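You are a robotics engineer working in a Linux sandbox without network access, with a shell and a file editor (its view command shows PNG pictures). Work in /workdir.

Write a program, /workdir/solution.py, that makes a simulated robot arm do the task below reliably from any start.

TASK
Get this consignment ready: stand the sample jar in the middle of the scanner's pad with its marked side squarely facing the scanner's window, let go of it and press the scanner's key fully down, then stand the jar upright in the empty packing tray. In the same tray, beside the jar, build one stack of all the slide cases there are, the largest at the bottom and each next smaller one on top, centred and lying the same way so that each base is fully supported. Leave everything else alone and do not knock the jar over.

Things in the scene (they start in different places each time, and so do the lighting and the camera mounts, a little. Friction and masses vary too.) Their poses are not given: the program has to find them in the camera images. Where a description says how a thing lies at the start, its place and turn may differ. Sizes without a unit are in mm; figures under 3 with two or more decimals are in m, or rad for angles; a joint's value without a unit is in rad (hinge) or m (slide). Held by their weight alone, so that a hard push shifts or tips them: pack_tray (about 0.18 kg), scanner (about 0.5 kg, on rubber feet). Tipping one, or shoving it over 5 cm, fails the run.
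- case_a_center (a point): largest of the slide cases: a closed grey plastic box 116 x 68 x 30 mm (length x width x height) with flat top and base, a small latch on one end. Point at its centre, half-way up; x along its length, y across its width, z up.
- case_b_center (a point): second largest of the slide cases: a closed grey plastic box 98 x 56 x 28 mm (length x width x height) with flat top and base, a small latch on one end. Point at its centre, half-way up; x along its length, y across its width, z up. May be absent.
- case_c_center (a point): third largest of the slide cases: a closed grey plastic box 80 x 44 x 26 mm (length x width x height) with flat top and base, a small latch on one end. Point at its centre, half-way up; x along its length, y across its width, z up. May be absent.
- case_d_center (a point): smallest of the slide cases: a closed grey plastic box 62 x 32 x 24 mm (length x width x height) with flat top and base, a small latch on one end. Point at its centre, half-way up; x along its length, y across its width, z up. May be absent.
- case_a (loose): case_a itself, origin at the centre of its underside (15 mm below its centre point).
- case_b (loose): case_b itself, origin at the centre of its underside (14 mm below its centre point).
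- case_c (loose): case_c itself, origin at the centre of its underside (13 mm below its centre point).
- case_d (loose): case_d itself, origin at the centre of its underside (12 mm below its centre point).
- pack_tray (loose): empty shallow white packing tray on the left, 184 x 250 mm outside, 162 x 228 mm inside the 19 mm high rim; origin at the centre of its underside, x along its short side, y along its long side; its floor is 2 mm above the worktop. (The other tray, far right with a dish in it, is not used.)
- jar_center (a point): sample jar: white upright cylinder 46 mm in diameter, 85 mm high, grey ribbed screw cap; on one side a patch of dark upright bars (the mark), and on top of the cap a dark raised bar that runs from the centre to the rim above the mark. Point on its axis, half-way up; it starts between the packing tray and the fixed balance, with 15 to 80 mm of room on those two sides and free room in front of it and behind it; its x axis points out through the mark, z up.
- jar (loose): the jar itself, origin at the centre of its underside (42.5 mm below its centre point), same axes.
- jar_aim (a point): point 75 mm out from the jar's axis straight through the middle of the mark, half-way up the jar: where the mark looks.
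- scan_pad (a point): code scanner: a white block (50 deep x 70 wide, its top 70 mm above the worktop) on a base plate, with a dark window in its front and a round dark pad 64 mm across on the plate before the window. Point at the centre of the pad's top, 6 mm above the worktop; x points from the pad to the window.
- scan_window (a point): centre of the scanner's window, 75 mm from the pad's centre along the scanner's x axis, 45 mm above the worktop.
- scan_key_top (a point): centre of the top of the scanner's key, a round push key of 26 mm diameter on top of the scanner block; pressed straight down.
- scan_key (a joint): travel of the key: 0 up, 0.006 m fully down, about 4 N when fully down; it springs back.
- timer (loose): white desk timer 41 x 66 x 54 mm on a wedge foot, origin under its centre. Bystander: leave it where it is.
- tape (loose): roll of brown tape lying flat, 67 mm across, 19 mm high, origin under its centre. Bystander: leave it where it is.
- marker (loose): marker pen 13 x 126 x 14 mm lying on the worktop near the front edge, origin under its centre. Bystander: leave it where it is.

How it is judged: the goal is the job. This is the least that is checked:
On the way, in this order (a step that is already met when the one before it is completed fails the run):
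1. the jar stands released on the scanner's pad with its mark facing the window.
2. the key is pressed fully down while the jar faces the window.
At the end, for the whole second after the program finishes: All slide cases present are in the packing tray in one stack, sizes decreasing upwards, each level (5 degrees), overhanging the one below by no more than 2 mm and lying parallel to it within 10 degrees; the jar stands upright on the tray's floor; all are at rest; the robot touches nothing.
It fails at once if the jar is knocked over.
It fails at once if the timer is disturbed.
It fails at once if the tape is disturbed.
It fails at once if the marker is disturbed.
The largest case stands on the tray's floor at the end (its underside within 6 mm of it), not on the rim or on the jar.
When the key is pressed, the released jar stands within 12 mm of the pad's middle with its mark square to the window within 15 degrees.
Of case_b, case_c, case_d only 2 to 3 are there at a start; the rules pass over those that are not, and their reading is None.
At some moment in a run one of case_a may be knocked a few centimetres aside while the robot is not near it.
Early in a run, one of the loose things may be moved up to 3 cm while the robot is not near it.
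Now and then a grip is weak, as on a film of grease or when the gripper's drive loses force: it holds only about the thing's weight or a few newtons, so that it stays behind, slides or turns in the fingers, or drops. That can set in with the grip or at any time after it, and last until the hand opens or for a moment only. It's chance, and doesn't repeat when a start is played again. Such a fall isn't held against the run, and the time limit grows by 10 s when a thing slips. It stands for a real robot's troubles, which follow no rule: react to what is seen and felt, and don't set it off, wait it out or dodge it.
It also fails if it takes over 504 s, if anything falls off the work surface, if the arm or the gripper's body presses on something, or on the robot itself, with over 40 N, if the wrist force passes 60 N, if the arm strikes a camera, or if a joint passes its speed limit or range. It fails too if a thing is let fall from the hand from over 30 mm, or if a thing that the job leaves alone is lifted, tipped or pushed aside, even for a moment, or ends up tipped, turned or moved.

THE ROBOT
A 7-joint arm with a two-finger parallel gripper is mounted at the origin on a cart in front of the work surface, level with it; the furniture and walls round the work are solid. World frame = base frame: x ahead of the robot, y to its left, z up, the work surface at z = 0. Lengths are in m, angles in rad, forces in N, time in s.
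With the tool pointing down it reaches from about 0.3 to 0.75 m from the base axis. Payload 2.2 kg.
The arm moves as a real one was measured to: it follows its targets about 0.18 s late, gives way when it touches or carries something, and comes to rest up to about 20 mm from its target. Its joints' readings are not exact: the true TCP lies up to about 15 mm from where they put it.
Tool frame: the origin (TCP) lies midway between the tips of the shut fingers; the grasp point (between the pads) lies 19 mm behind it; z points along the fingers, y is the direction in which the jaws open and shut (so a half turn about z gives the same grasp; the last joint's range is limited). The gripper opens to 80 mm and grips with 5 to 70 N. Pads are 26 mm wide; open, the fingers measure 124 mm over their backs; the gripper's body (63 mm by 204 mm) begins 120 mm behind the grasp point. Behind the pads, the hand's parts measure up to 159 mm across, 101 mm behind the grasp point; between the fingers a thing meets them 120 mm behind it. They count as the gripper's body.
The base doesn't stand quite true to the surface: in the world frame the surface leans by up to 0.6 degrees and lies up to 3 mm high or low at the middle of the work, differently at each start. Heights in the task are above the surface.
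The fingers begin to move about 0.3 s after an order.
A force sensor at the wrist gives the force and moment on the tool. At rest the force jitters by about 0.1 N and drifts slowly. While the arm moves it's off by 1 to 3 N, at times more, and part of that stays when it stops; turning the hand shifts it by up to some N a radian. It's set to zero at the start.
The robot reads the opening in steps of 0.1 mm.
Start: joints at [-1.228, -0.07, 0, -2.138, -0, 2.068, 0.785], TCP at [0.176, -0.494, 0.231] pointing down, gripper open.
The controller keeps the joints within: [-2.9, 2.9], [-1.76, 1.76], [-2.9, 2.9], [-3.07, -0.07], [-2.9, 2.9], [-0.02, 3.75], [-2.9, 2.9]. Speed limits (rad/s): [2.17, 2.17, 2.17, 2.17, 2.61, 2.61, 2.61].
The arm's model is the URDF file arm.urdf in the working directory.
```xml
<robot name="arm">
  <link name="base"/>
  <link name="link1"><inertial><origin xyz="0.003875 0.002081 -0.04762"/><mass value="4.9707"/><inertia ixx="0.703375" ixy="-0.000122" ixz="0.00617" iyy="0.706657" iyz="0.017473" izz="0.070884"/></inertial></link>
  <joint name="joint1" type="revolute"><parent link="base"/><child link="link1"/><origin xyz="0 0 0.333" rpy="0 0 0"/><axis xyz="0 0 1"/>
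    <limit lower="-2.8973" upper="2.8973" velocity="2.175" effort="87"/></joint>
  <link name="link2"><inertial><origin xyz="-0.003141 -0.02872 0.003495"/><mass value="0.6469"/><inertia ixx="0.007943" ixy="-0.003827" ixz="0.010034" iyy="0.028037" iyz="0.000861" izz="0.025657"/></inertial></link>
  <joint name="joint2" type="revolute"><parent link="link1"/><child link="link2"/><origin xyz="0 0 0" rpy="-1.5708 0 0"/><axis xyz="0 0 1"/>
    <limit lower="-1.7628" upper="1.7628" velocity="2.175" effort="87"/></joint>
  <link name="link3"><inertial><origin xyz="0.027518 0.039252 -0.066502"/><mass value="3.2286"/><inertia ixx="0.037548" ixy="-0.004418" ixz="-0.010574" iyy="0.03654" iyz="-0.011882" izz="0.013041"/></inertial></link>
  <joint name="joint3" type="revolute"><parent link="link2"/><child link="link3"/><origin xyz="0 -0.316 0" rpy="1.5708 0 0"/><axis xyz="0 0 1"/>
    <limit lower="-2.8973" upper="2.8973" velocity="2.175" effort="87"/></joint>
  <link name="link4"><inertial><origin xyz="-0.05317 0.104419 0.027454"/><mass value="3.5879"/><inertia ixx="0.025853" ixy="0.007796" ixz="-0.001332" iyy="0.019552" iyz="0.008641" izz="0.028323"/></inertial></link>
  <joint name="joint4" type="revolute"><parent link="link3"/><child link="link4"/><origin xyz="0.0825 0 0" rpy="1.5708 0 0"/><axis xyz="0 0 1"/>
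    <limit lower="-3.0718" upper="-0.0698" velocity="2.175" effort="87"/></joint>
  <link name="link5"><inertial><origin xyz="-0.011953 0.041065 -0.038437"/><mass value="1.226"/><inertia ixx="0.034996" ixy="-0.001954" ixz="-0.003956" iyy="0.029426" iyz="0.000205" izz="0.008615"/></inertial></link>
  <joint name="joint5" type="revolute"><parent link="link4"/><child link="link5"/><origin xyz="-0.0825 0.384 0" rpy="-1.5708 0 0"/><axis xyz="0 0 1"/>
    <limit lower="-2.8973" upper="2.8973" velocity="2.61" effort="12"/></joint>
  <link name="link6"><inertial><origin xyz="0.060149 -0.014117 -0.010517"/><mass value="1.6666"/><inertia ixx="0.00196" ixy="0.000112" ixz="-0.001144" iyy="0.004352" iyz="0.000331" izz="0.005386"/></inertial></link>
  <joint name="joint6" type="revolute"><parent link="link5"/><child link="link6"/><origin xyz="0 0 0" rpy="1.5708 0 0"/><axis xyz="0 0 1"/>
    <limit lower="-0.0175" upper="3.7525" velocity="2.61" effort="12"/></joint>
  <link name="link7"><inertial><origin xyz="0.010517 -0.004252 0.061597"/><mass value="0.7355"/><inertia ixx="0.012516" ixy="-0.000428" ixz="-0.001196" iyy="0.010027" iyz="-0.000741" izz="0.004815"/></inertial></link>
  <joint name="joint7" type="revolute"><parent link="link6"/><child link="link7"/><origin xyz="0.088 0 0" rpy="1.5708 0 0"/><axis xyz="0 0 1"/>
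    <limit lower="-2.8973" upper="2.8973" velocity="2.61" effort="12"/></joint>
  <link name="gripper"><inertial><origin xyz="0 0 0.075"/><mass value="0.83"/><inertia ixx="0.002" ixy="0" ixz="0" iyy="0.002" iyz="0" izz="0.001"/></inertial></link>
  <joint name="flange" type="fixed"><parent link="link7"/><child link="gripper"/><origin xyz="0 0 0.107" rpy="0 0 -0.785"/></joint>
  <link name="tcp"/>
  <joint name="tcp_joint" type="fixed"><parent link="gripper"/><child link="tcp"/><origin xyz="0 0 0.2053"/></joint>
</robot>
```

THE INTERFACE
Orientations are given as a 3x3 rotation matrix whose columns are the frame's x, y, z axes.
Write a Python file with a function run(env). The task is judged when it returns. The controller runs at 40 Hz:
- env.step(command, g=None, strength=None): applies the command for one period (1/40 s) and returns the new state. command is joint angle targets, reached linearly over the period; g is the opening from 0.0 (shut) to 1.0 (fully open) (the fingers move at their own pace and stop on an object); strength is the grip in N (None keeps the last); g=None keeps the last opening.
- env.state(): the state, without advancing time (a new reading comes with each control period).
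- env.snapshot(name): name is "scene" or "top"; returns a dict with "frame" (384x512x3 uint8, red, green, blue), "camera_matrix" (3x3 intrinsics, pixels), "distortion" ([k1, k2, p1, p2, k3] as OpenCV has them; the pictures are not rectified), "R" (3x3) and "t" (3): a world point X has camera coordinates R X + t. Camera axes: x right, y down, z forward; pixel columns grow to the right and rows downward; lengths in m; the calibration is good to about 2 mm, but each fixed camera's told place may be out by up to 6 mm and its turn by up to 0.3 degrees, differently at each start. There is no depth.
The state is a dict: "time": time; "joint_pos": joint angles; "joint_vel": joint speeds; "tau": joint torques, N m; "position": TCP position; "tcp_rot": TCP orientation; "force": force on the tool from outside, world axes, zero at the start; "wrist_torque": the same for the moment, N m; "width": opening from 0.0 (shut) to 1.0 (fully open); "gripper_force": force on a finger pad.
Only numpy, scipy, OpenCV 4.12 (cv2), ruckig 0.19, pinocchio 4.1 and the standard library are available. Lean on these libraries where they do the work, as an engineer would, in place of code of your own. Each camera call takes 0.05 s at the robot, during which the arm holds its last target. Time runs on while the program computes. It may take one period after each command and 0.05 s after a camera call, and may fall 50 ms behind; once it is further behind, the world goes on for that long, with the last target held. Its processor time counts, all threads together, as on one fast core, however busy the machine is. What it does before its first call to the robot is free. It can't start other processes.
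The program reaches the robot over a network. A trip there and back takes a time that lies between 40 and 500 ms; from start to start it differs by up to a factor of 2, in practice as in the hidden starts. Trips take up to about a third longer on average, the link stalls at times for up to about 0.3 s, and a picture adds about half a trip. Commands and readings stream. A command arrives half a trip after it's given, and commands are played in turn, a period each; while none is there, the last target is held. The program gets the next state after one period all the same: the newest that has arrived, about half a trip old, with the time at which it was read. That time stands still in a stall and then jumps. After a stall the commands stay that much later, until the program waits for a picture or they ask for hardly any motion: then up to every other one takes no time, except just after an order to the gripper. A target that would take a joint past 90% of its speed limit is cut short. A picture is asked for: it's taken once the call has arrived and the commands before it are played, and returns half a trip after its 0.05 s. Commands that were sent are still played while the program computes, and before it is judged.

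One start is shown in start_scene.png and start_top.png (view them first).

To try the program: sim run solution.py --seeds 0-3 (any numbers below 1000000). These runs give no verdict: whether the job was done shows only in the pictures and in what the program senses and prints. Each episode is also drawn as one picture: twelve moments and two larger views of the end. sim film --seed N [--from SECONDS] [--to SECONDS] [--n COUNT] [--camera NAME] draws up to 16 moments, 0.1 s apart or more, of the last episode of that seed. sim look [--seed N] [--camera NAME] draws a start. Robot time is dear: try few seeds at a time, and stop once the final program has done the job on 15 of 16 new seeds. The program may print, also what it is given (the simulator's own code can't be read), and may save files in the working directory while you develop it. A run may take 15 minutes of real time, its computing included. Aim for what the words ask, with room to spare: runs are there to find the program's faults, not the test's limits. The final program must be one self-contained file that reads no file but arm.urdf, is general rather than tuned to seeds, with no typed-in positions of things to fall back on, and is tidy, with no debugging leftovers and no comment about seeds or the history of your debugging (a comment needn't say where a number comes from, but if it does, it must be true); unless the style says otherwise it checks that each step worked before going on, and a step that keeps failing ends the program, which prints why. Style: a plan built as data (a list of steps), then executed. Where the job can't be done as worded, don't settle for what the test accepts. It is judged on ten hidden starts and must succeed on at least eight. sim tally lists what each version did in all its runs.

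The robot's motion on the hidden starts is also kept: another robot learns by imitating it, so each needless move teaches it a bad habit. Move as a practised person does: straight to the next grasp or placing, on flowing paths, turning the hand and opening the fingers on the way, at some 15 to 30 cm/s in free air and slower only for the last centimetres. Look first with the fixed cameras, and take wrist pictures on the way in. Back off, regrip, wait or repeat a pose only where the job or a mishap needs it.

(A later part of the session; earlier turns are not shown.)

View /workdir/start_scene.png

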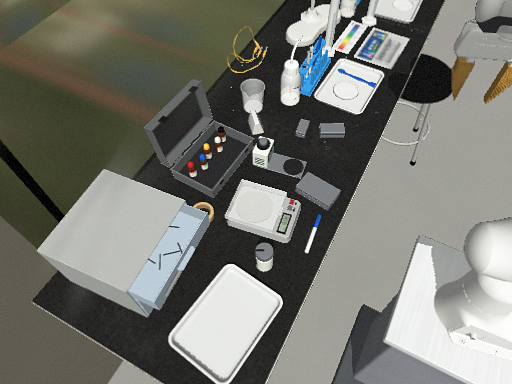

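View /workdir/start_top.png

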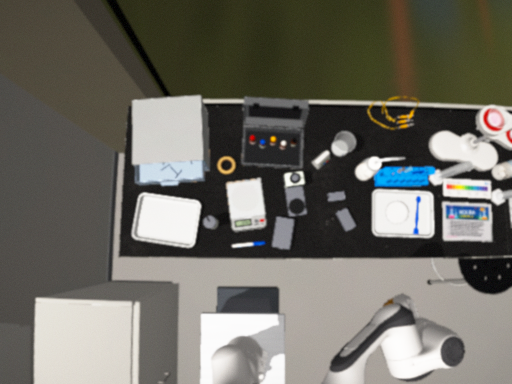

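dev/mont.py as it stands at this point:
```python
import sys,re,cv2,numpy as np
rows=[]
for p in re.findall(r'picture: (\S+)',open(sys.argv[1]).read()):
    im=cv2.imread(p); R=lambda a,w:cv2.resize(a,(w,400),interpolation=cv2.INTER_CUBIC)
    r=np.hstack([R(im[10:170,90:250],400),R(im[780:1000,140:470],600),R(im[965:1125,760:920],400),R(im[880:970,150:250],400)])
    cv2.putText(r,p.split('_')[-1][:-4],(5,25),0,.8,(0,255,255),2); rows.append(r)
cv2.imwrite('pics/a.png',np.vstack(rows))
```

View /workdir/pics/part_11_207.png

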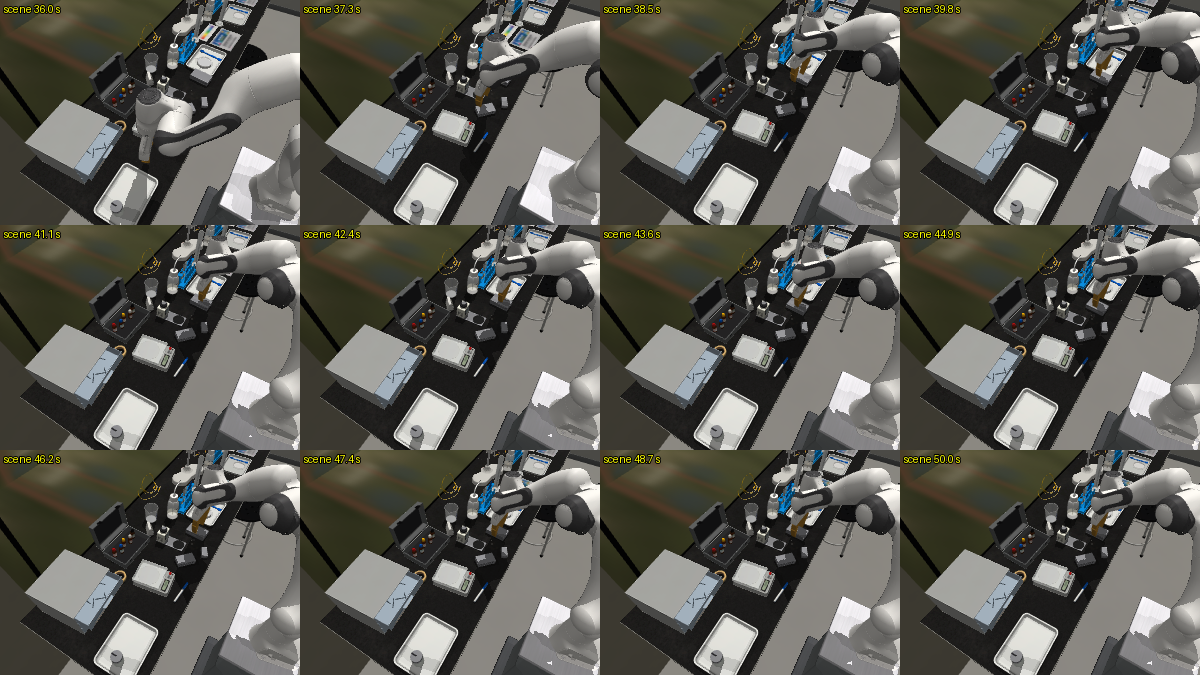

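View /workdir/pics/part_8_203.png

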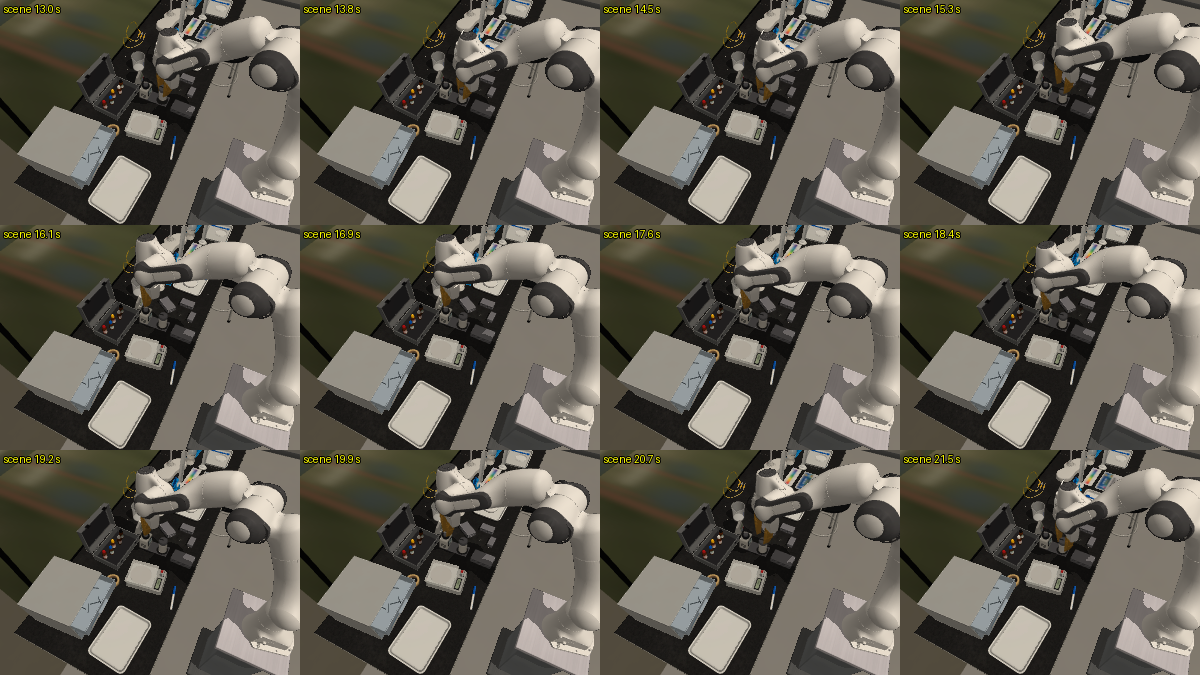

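```bash
cd /workdir; cp dev/final.py solution.py; sed -n '/def measure(self/,/def accept/p' solution.py; cat > dev/val.sh <<'EOF'
sim run solution.py --seeds $1 > logs/v$1.txt; grep -v -e drawn -e printed logs/v$1.txt | sed 's/ (forces.*limit)//; s/put the //; s/on the /on /' | awk '/^seed/{printf "\n%s", $0; next} /peaks/{printf "%s\n", $0; next} {gsub(/ +/," "); printf "%s;", $0}'; python3 dev/mont.py logs/v$1.txt
EOF
sh dev/val.sh 300-303
```

View /workdir/pics/a.png

```text
    def measure(self, thing, pictures, arm_clear):
        seen = [self.vision.sightings(p, thing, self.clear_view(p, thing, arm_clear[p])) for p in pictures]
        return self.vision.fit(sum(seen, []), thing.pose, FREE_POSE)

    def accept(self, thing, fit, pictures, arm_clear):

seed 300: ran (69.07 s, 1.28 s of it while the program computed)  peaks: {'wrist_N': 12.07, 'joint_speed': 0.4}
 1.4 s jar on scanner; 14.6 s press the scanner's key; 19.3 s jar on tray; 28.6 s case_a on tray; 39.8 s case_c on case_a; 52.8 s case_d on case_c; 64.6 s withdraw and check the tray; 67.4 s done;
seed 301: ran (63.44 s, 1.14 s of it while the program computed)  peaks: {'wrist_N': 11.84, 'joint_speed': 0.58}
 0.9 s jar on scanner; 12.9 s press the scanner's key; 17.2 s jar on tray; 26.0 s case_a on tray; 36.6 s case_b on case_a; 49.0 s case_d on case_b; 59.5 s withdraw and check the tray; 61.9 s done;
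seed 302: ran (87.13 s, 1.44 s of it while the program computed)  peaks: {'wrist_N': 12.03, 'joint_speed': 0.59}
 1.4 s jar on scanner; 15.2 s press the scanner's key; 19.8 s jar on tray; 29.5 s case_a on tray; 40.8 s case_b on case_a; the case_b slipped out of the fingers; 48.3 s case_b on case_a; 58.9 s case_c on case_b; 69.9 s case_d on case_c; 82.8 s withdraw and check the tray; 85.5 s done;
seed 303: ran (62.7 s, 1.3 s of it while the program computed)  peaks: {'wrist_N': 11.51, 'joint_speed': 0.44}
 0.8 s jar on scanner; 12.5 s press the scanner's key; 16.7 s jar on tray; 25.7 s case_a on tray; 36.4 s case_b on case_a; 47.3 s case_d on case_b; 58.9 s withdraw and check the tray; 61.2 s done;4 run;
```

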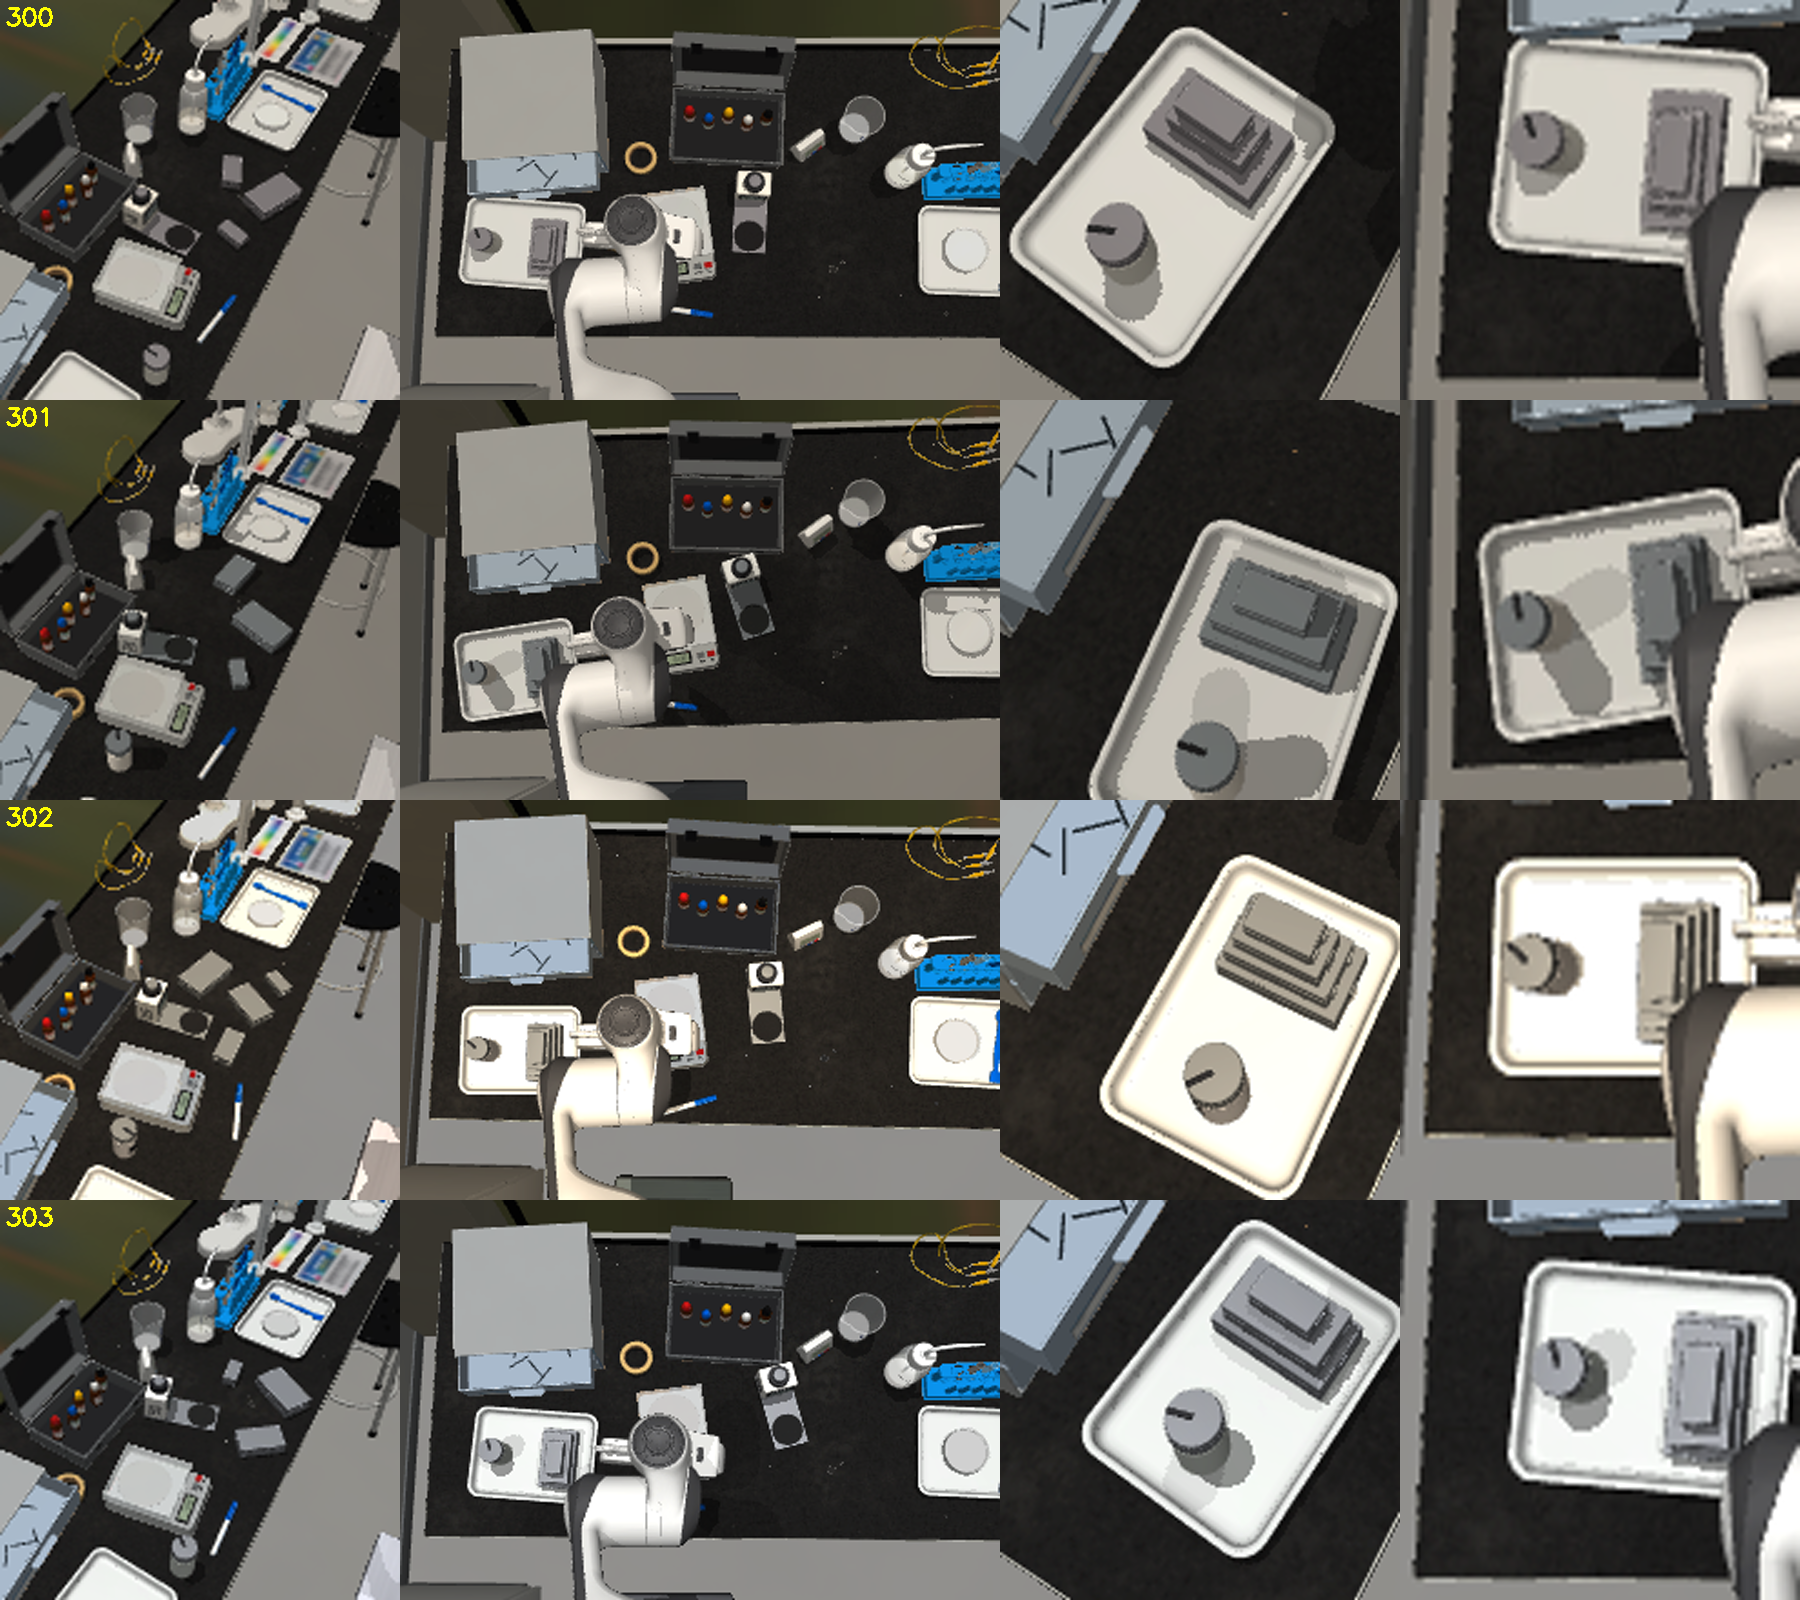

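```bash
cd /workdir; sh dev/val.sh 304-307
```

View /workdir/pics/a.png

```text

seed 304: ran (67.77 s, 1.24 s of it while the program computed)  peaks: {'wrist_N': 12.15, 'joint_speed': 0.67}
 1.2 s jar on scanner; 14.8 s press the scanner's key; 19.5 s jar on tray; 29.2 s case_a on tray; 40.5 s case_c on case_a; 51.3 s case_d on case_c; 63.5 s withdraw and check the tray; 66.0 s done;
seed 305: ran (69.16 s, 1.25 s of it while the program computed)  peaks: {'wrist_N': 10.82, 'joint_speed': 0.49}
 0.9 s jar on scanner; the grip on jar went weak; 9.5 s jar on scanner; 15.7 s press the scanner's key; 20.1 s jar on tray; the grip on jar went weak; 24.3 s jar on tray; 30.6 s case_a on tray; 42.3 s case_b on case_a; 53.2 s case_c on case_b; 65.2 s withdraw and check the tray; 67.6 s done;
seed 306: ran (74.42 s, 1.21 s of it while the program computed)  peaks: {'wrist_N': 12.0, 'joint_speed': 0.42}
 1.0 s jar on scanner; 13.4 s press the scanner's key; 17.7 s jar on tray; 26.5 s case_a on tray; 37.0 s case_b on case_a; 48.2 s case_c on case_b; 60.2 s case_d on case_c; 70.4 s withdraw and check the tray; 72.8 s done;
seed 307: ran (81.81 s, 1.38 s of it while the program computed)  peaks: {'wrist_N': 12.03, 'joint_speed': 0.69}
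 1.4 s jar on scanner; 16.1 s press the scanner's key; 20.8 s jar on tray; 30.1 s case_a on tray; 41.6 s case_b on case_a; 54.2 s case_c on case_b; 66.4 s case_d on case_c; 77.5 s withdraw and check the tray; 80.2 s done;4 run;
```

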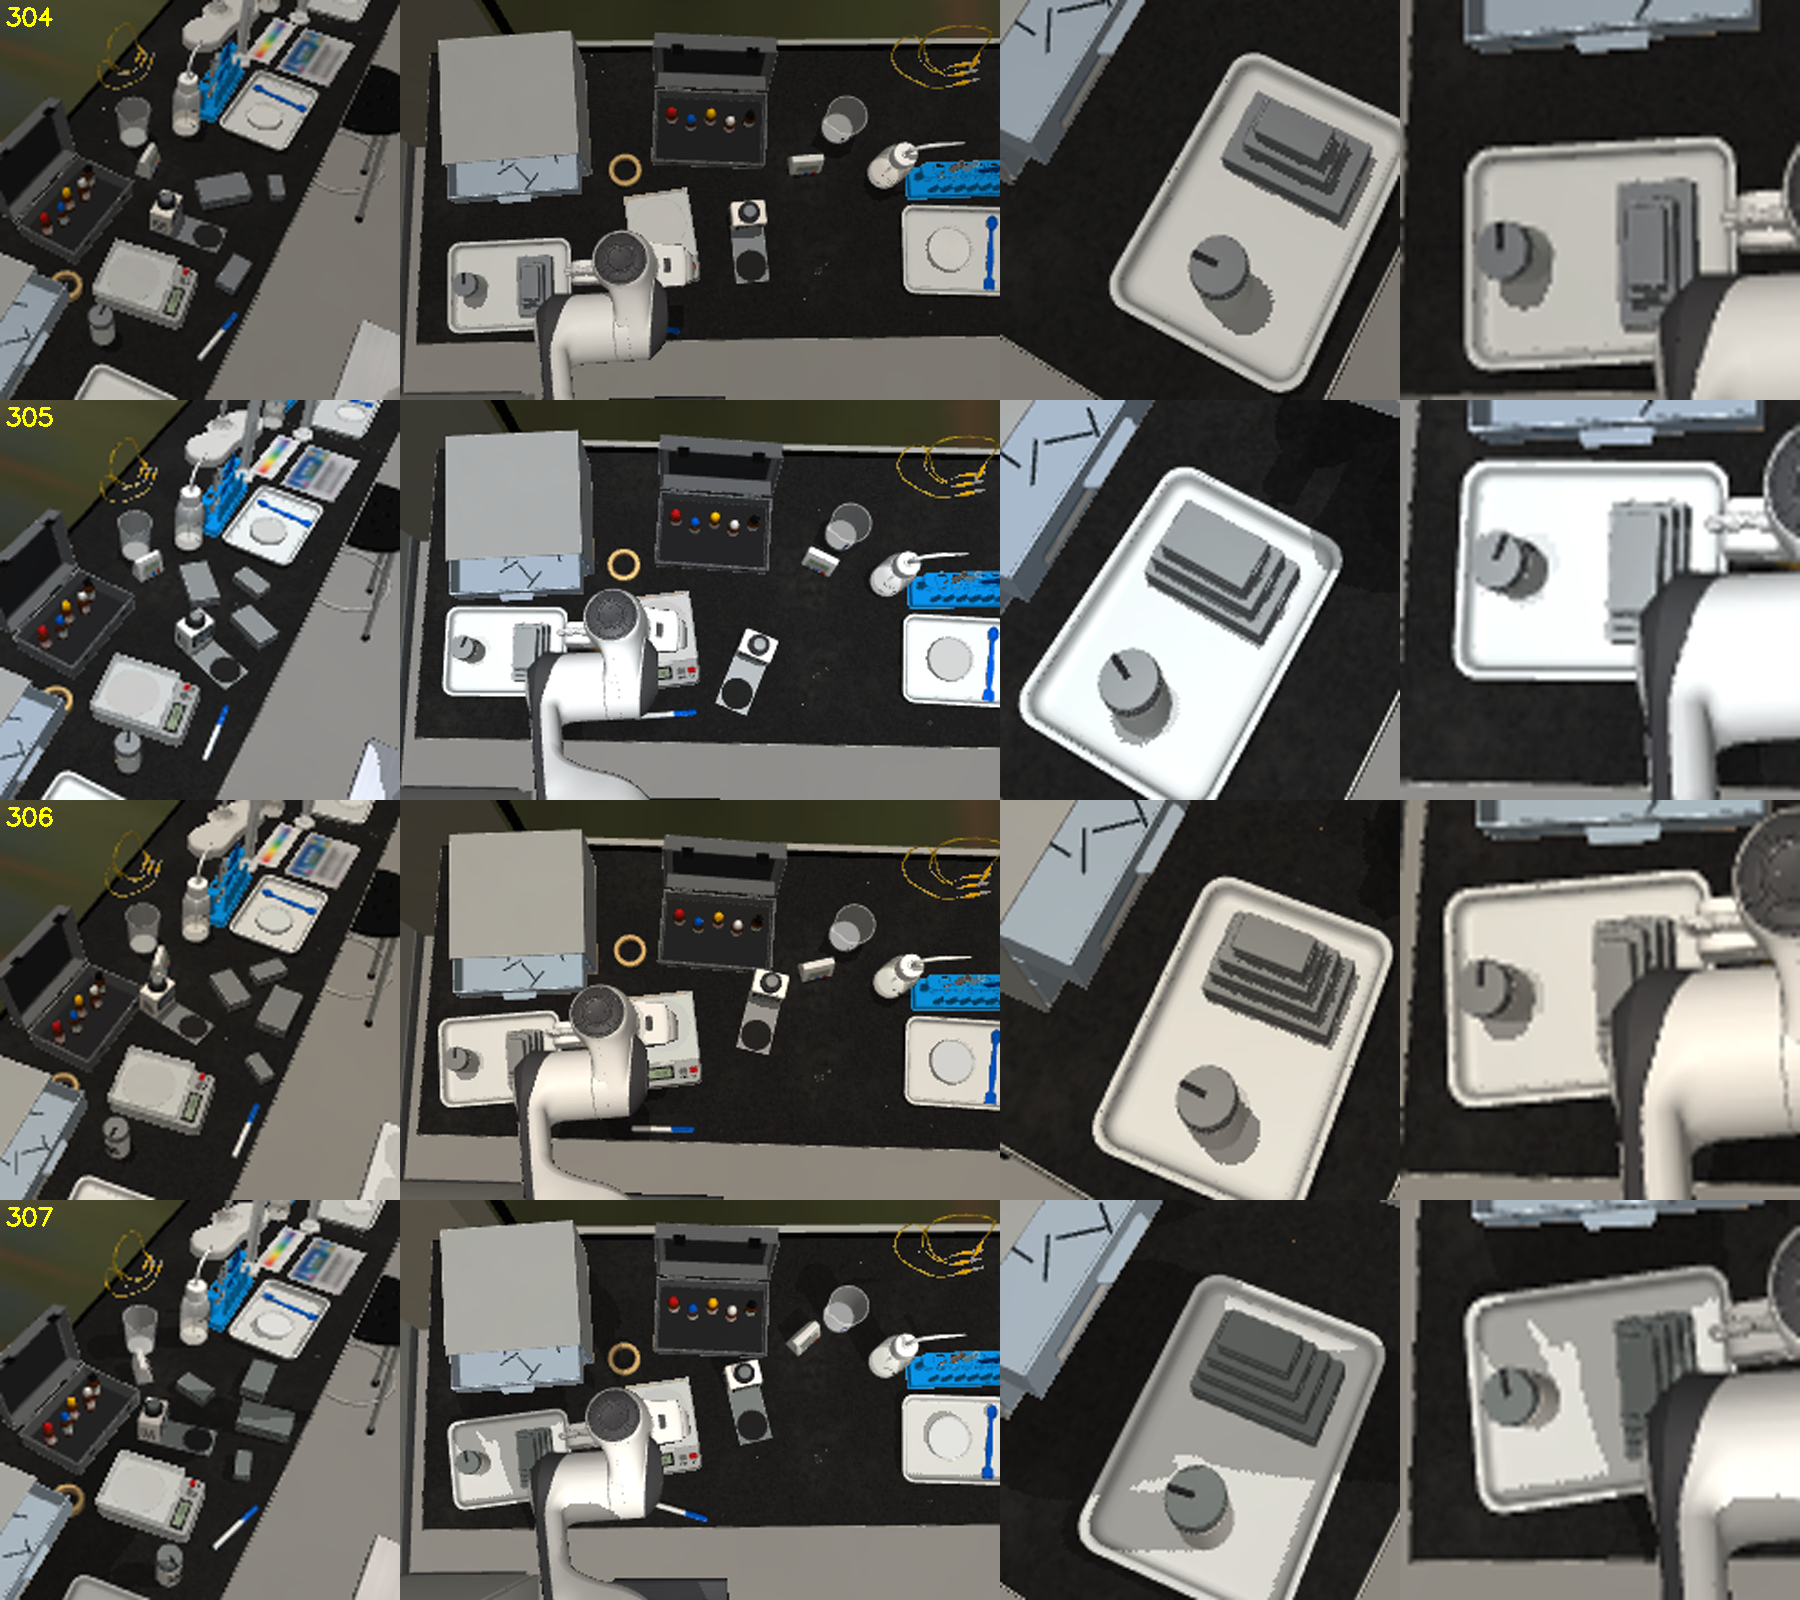

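```bash
cd /workdir; sh dev/val.sh 308-311
```

View /workdir/pics/a.png

```text

seed 308: ran (78.47 s, 1.31 s of it while the program computed)  peaks: {'wrist_N': 10.75, 'joint_speed': 0.38}
 0.9 s jar on scanner; the grip on jar went weak; 9.0 s jar on scanner; 14.6 s press the scanner's key; 18.6 s jar on tray; 27.7 s case_a on tray; 40.7 s case_b on case_a; 51.7 s case_c on case_b; 62.2 s case_d on case_c; 74.4 s withdraw and check the tray; 76.9 s done;
seed 309: ran (81.68 s, 1.33 s of it while the program computed)  peaks: {'wrist_N': 12.18, 'joint_speed': 0.48}
 1.0 s jar on scanner; 13.0 s press the scanner's key; 17.6 s jar on tray; 26.5 s case_a on tray; 39.0 s case_b on case_a; 50.8 s case_c on case_b; 63.4 s case_d on case_c; the grip on case_d went weak; 70.9 s case_d on case_c; 77.7 s withdraw and check the tray; 80.1 s done;
seed 310: ran (81.05 s, 1.43 s of it while the program computed)  peaks: {'wrist_N': 12.01, 'joint_speed': 0.69}
 1.1 s jar on scanner; 14.9 s press the scanner's key; 19.3 s jar on tray; 28.5 s case_a on tray; 39.9 s case_b on case_a; 51.6 s case_c on case_b; 64.3 s case_d on case_c; the grip on case_d went weak; 70.5 s case_d on case_c; 77.0 s withdraw and check the tray; 79.5 s done;
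seed 311: ran (65.08 s, 1.38 s of it while the program computed)  peaks: {'wrist_N': 12.26, 'joint_speed': 0.33}
 0.9 s jar on scanner; 12.9 s press the scanner's key; 17.0 s jar on tray; 26.1 s case_a on tray; 36.3 s case_c on case_a; 48.2 s case_d on case_c; 61.1 s withdraw and check the tray; 63.5 s done;4 run;
```

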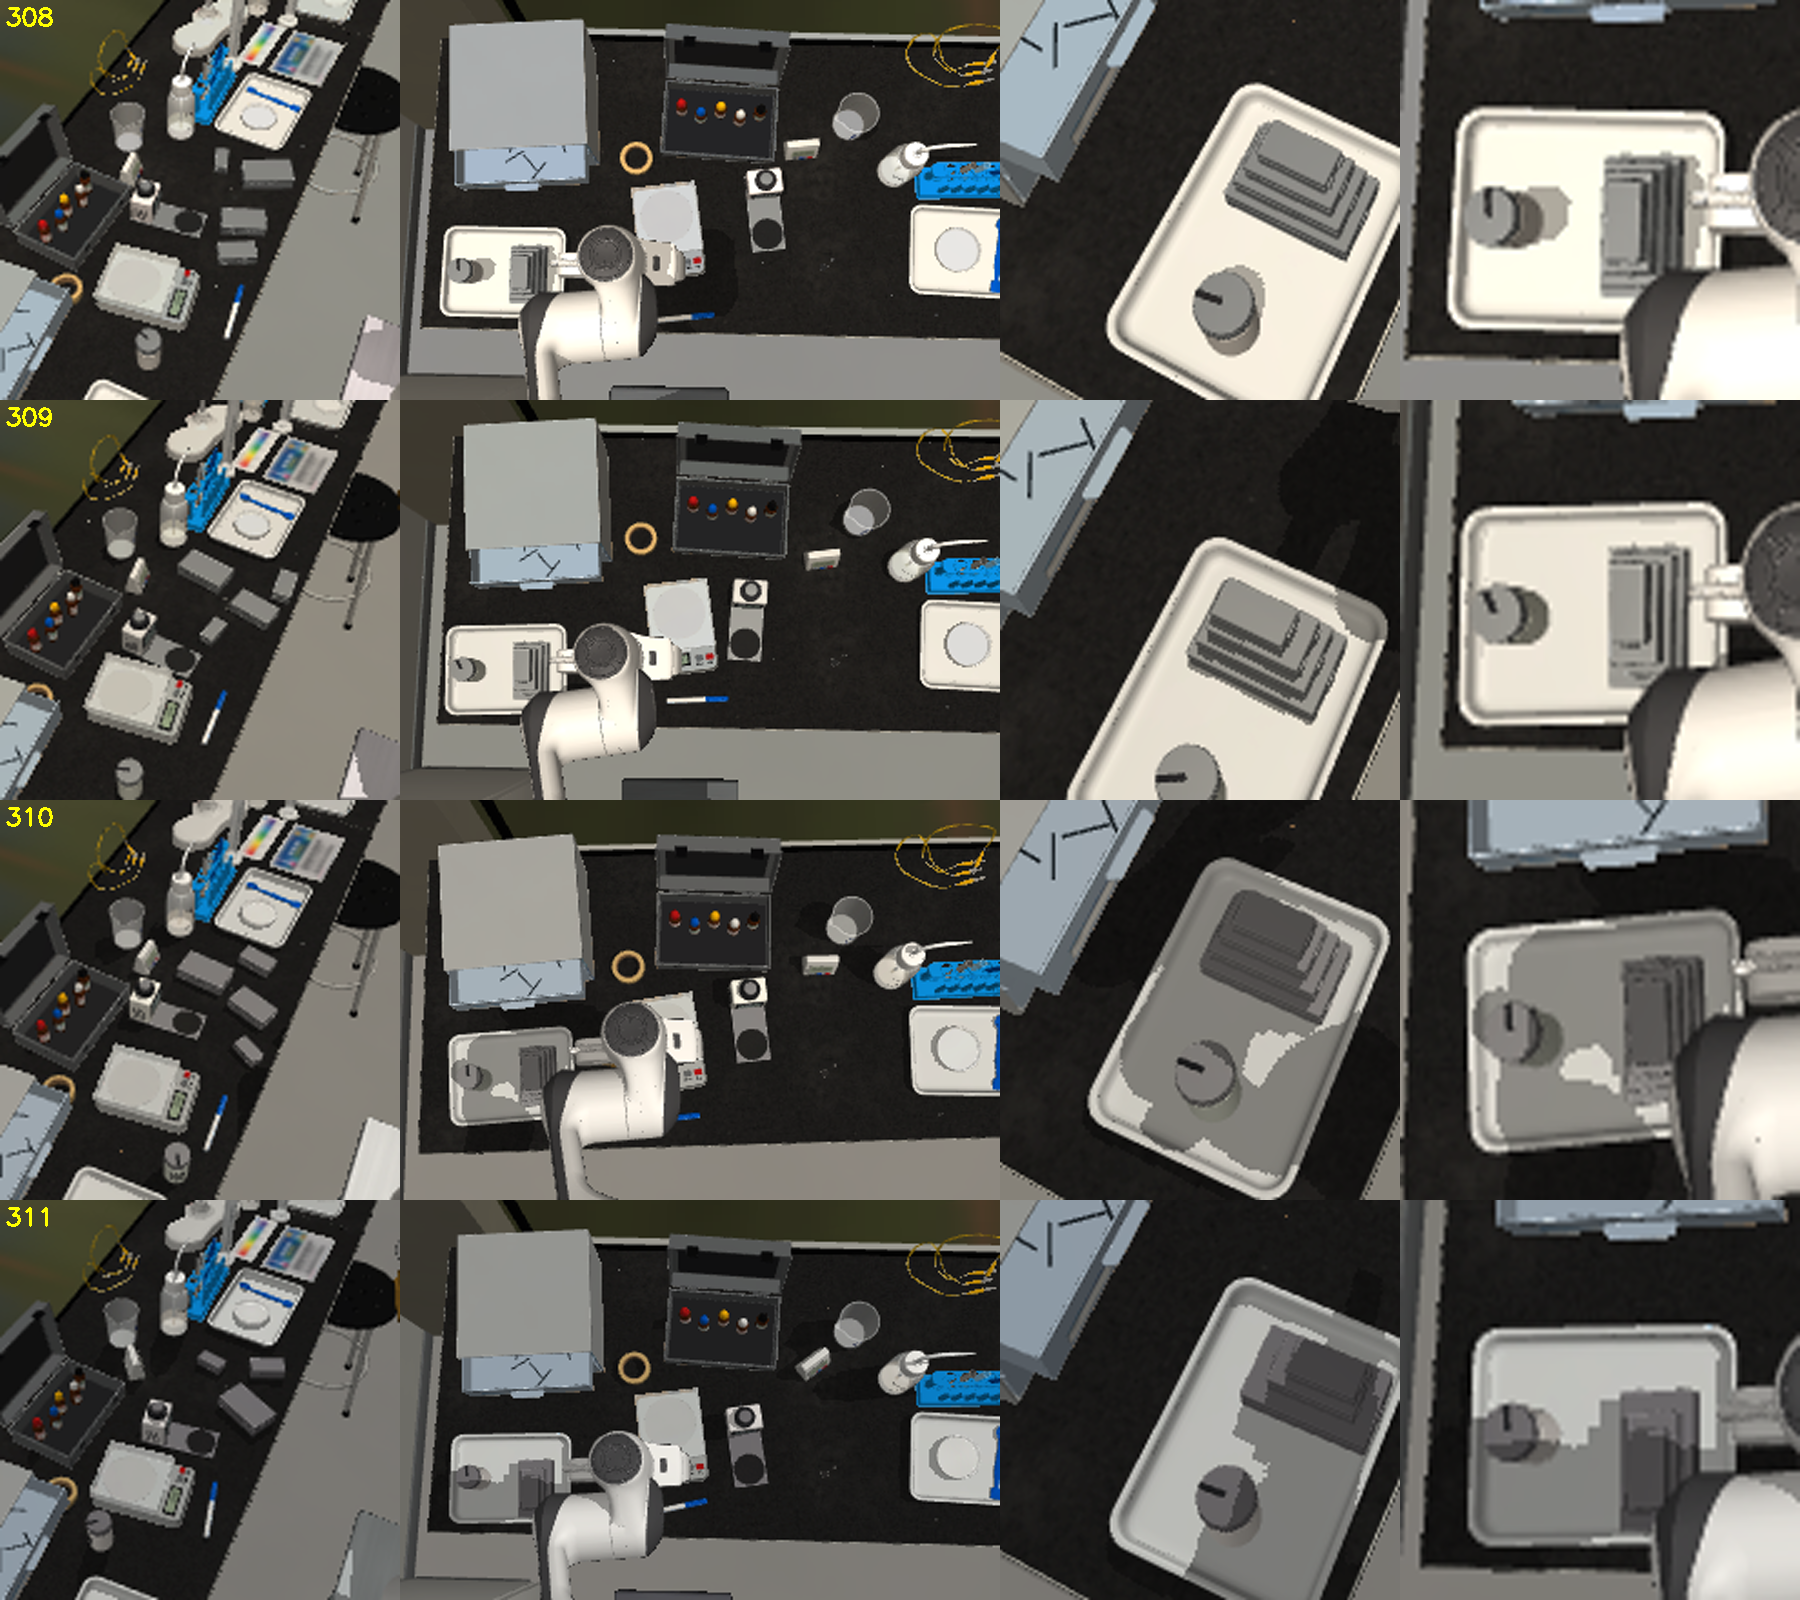

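```bash
cd /workdir; sh dev/val.sh 312-315; echo; sim tally | tail -n 16
```

View /workdir/pics/a.png

```text

seed 312: ran (71.88 s, 1.42 s of it while the program computed)  peaks: {'wrist_N': 11.88, 'joint_speed': 0.5}
 1.0 s jar on scanner; 13.3 s press the scanner's key; 17.7 s jar on tray; 27.3 s case_a on tray; the grip on case_a went weak; 35.4 s case_a on tray; 41.5 s case_c on case_a; the grip on case_c went weak; 48.2 s case_c on case_a; 55.3 s case_d on case_c; 67.8 s withdraw and check the tray; 70.2 s done;
seed 313: ran (66.24 s, 1.32 s of it while the program computed)  peaks: {'wrist_N': 12.06, 'joint_speed': 0.42}
 0.9 s jar on scanner; 13.8 s press the scanner's key; 17.9 s jar on tray; 27.2 s case_a on tray; 37.5 s case_b on case_a; 50.1 s case_c on case_b; 62.2 s withdraw and check the tray; 64.7 s done;
seed 314: ran (64.35 s, 1.3 s of it while the program computed)  peaks: {'wrist_N': 12.11, 'joint_speed': 0.34}
 0.8 s jar on scanner; 12.8 s press the scanner's key; 16.9 s jar on tray; 26.1 s case_a on tray; 38.1 s case_b on case_a; 50.3 s case_c on case_b; 60.5 s withdraw and check the tray; 62.8 s done;
seed 315: ran (78.87 s, 1.4 s of it while the program computed)  peaks: {'wrist_N': 11.84, 'joint_speed': 0.59}
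 1.0 s jar on scanner; 13.5 s press the scanner's key; 18.0 s jar on tray; 27.3 s case_a on tray; 39.3 s case_b on case_a; 51.6 s case_c on case_b; 62.1 s case_d on case_c; 74.8 s withdraw and check the tray; 77.3 s done;4 run;
versions 1-9: 80 runs
version 10, dev/trial.py: 4 runs, on seeds 6-9; peak wrist force 12 N, highest fall 0 mm, largest shift of a thing to be left alone 0 mm
version 11, dev/droptrial.py: 2 runs, on seeds 10-11; peak wrist force 15 N, highest fall 75 mm, largest shift of a thing to be left alone 113 mm
version 12, dev/droptrial.py: 1 runs, on seeds 10; peak wrist force 12 N, highest fall 13 mm, largest shift of a thing to be left alone 0 mm
version 13, dev/dragtrial.py: 2 runs, on seeds 12-13; peak wrist force 13 N, highest fall 0 mm, largest shift of a thing to be left alone 0 mm
version 14, dev/trial.py: 4 runs, on seeds 14-17; peak wrist force 12 N, highest fall 0 mm, largest shift of a thing to be left alone 0 mm
version 15, dev/droptrial.py: 1 runs, on seeds 21; peak wrist force 13 N, highest fall 27 mm, largest shift of a thing to be left alone 0 mm
version 16, dev/droptrial.py: 1 runs, on seeds 21; peak wrist force 34 N, highest fall 21 mm, largest shift of a thing to be left alone 0 mm
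version 17, dev/droptrial.py: 1 runs, on seeds 22; peak wrist force 12 N, highest fall 26 mm, largest shift of a thing to be left alone 0 mm
version 18, solution.py: 8 runs, on seeds 200-207; peak wrist force 49 N, highest fall 39 mm, largest shift of a thing to be left alone 0 mm
version 19, dev/trial.py: 2 runs, on seeds 205-206; peak wrist force 12 N, highest fall 0 mm, largest shift of a thing to be left alone 0 mm
version 20, dev/trial.py: 2 runs, on seeds 205-206; peak wrist force 12 N, highest fall 0 mm, largest shift of a thing to be left alone 0 mm
version 21, solution.py as it stands: 16 runs, on seeds 300-315; peak wrist force 12 N, highest fall 0 mm, largest shift of a thing to be left alone 0 mm
```

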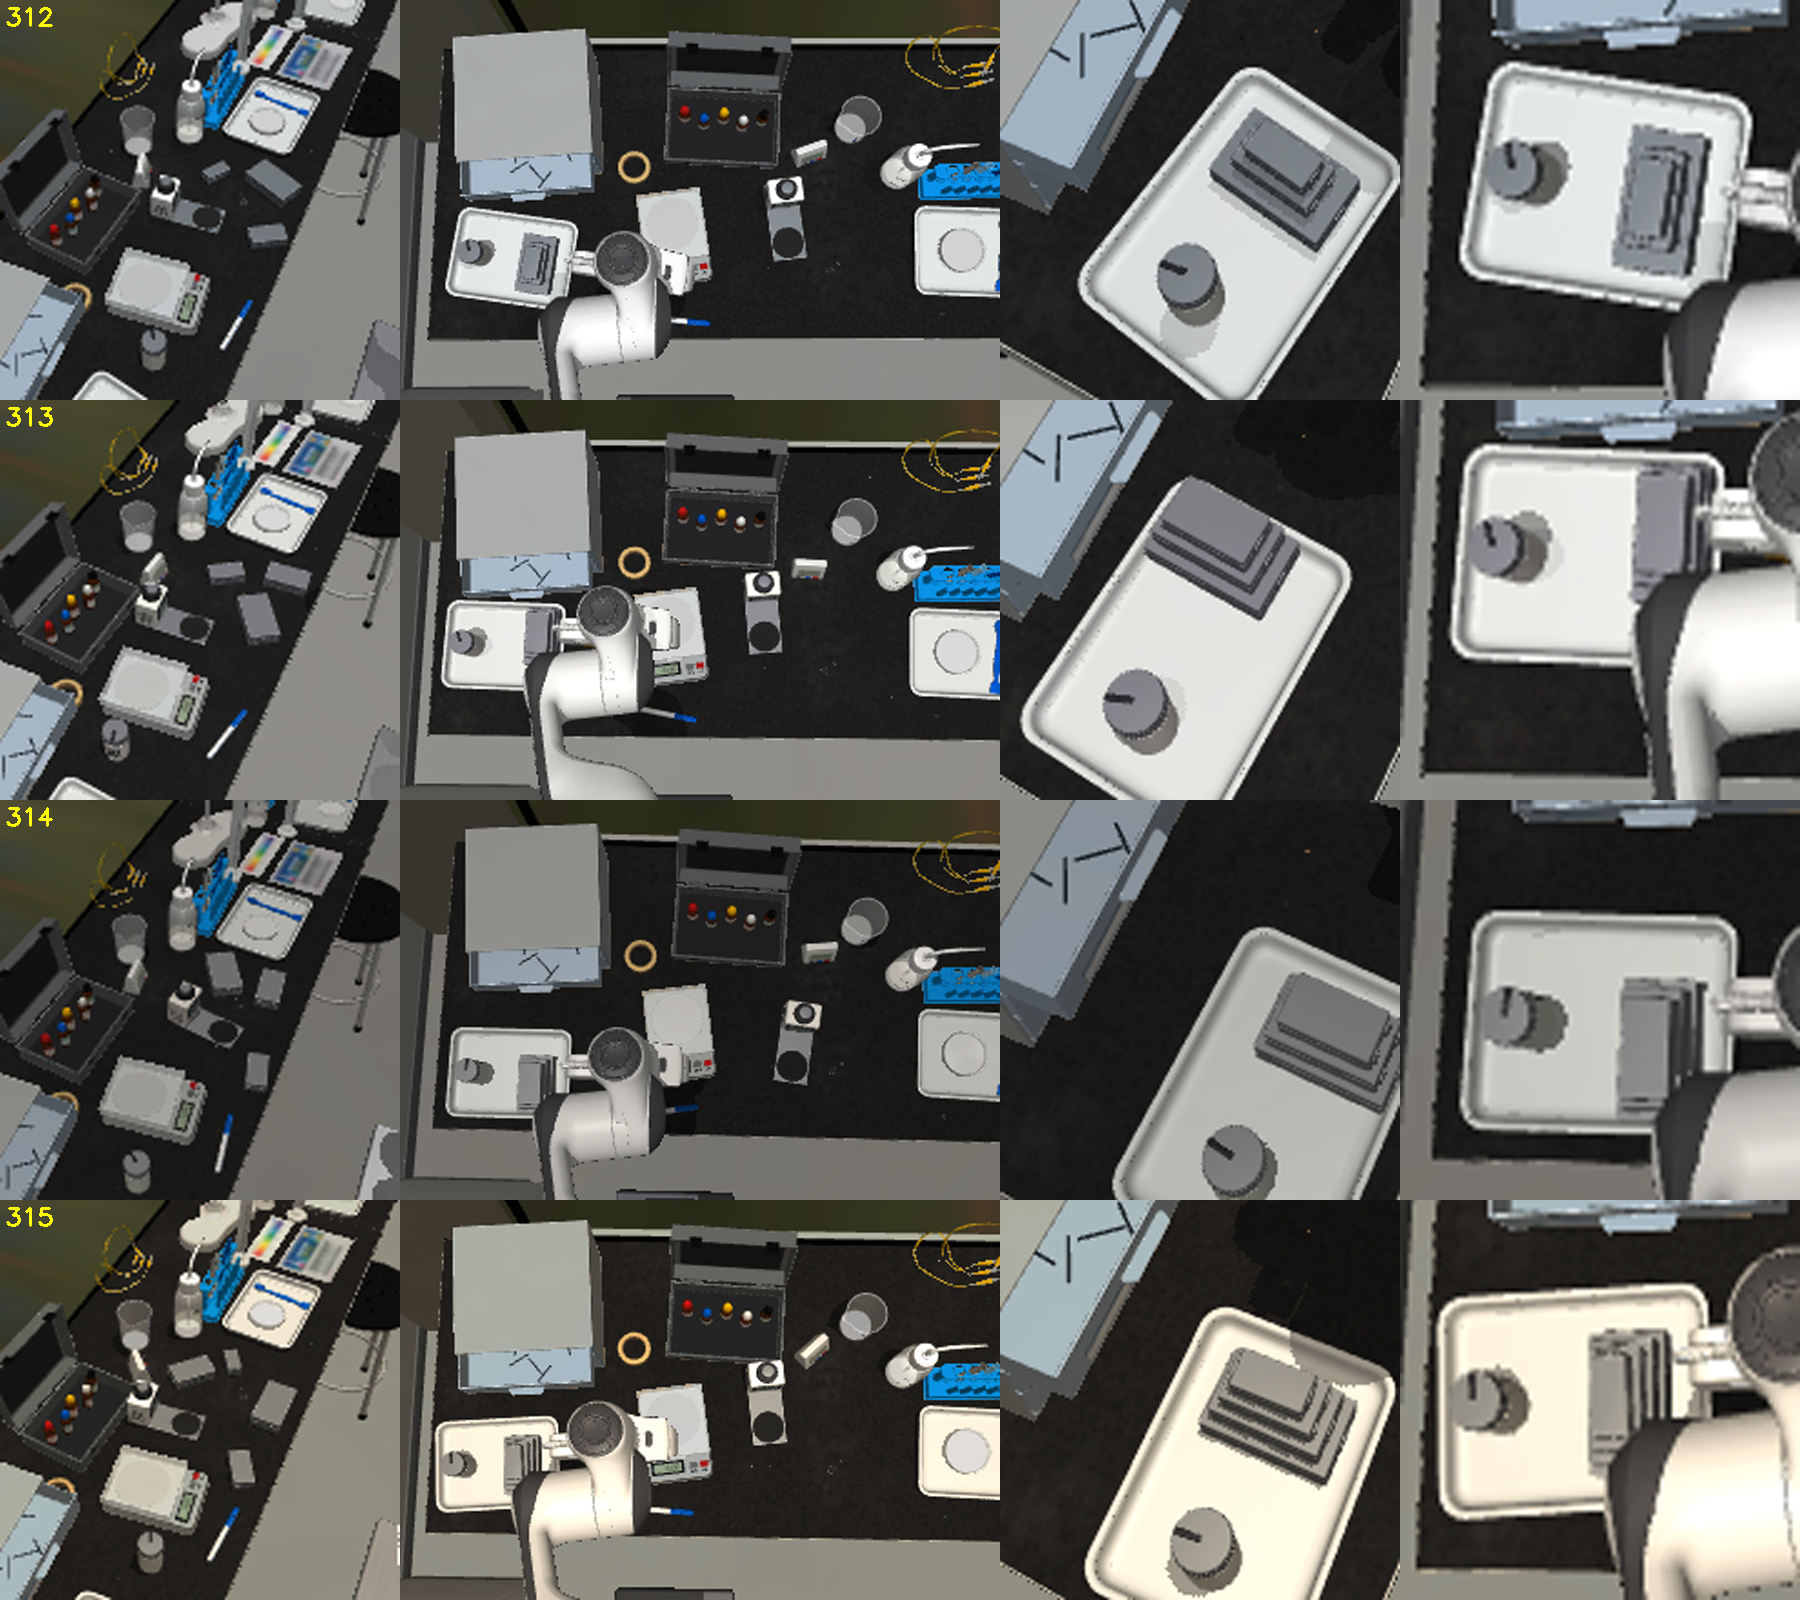

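```bash
cd /workdir; cmp solution.py dev/final.py && echo same; grep -n -i -e 'DEV' -e seed -e debug -e 'open(' -e pickle solution.py; grep -n -e '^import' -e '^from' -e 'print(f' solution.py; wc -l solution.py; cat logs/v3*.txt | grep -c 'went weak'; cat logs/v3*.txt | grep -c 's  done'
```

```text
same
395:    doubt: np.ndarray               # standard deviation of the pose, given the calibration
8:from collections import Counter
9:from contextlib import suppress
10:from copy import copy
11:from dataclasses import dataclass, replace
12:from functools import cached_property
13:from itertools import product
15:import cv2
16:import numpy as np
17:import pinocchio as pin
18:import ruckig
19:from scipy.linalg import block_diag
20:from scipy.spatial import cKDTree
1687:        print(f"{job.arm.state['time']:5.1f} s  {step}")
1693:            print(f"         {failure}")
1704:        print(f"{job.arm.state['time']:5.1f} s  done")
1706:        print(f"stopped: {failure}")
1706 solution.py
7
16
```

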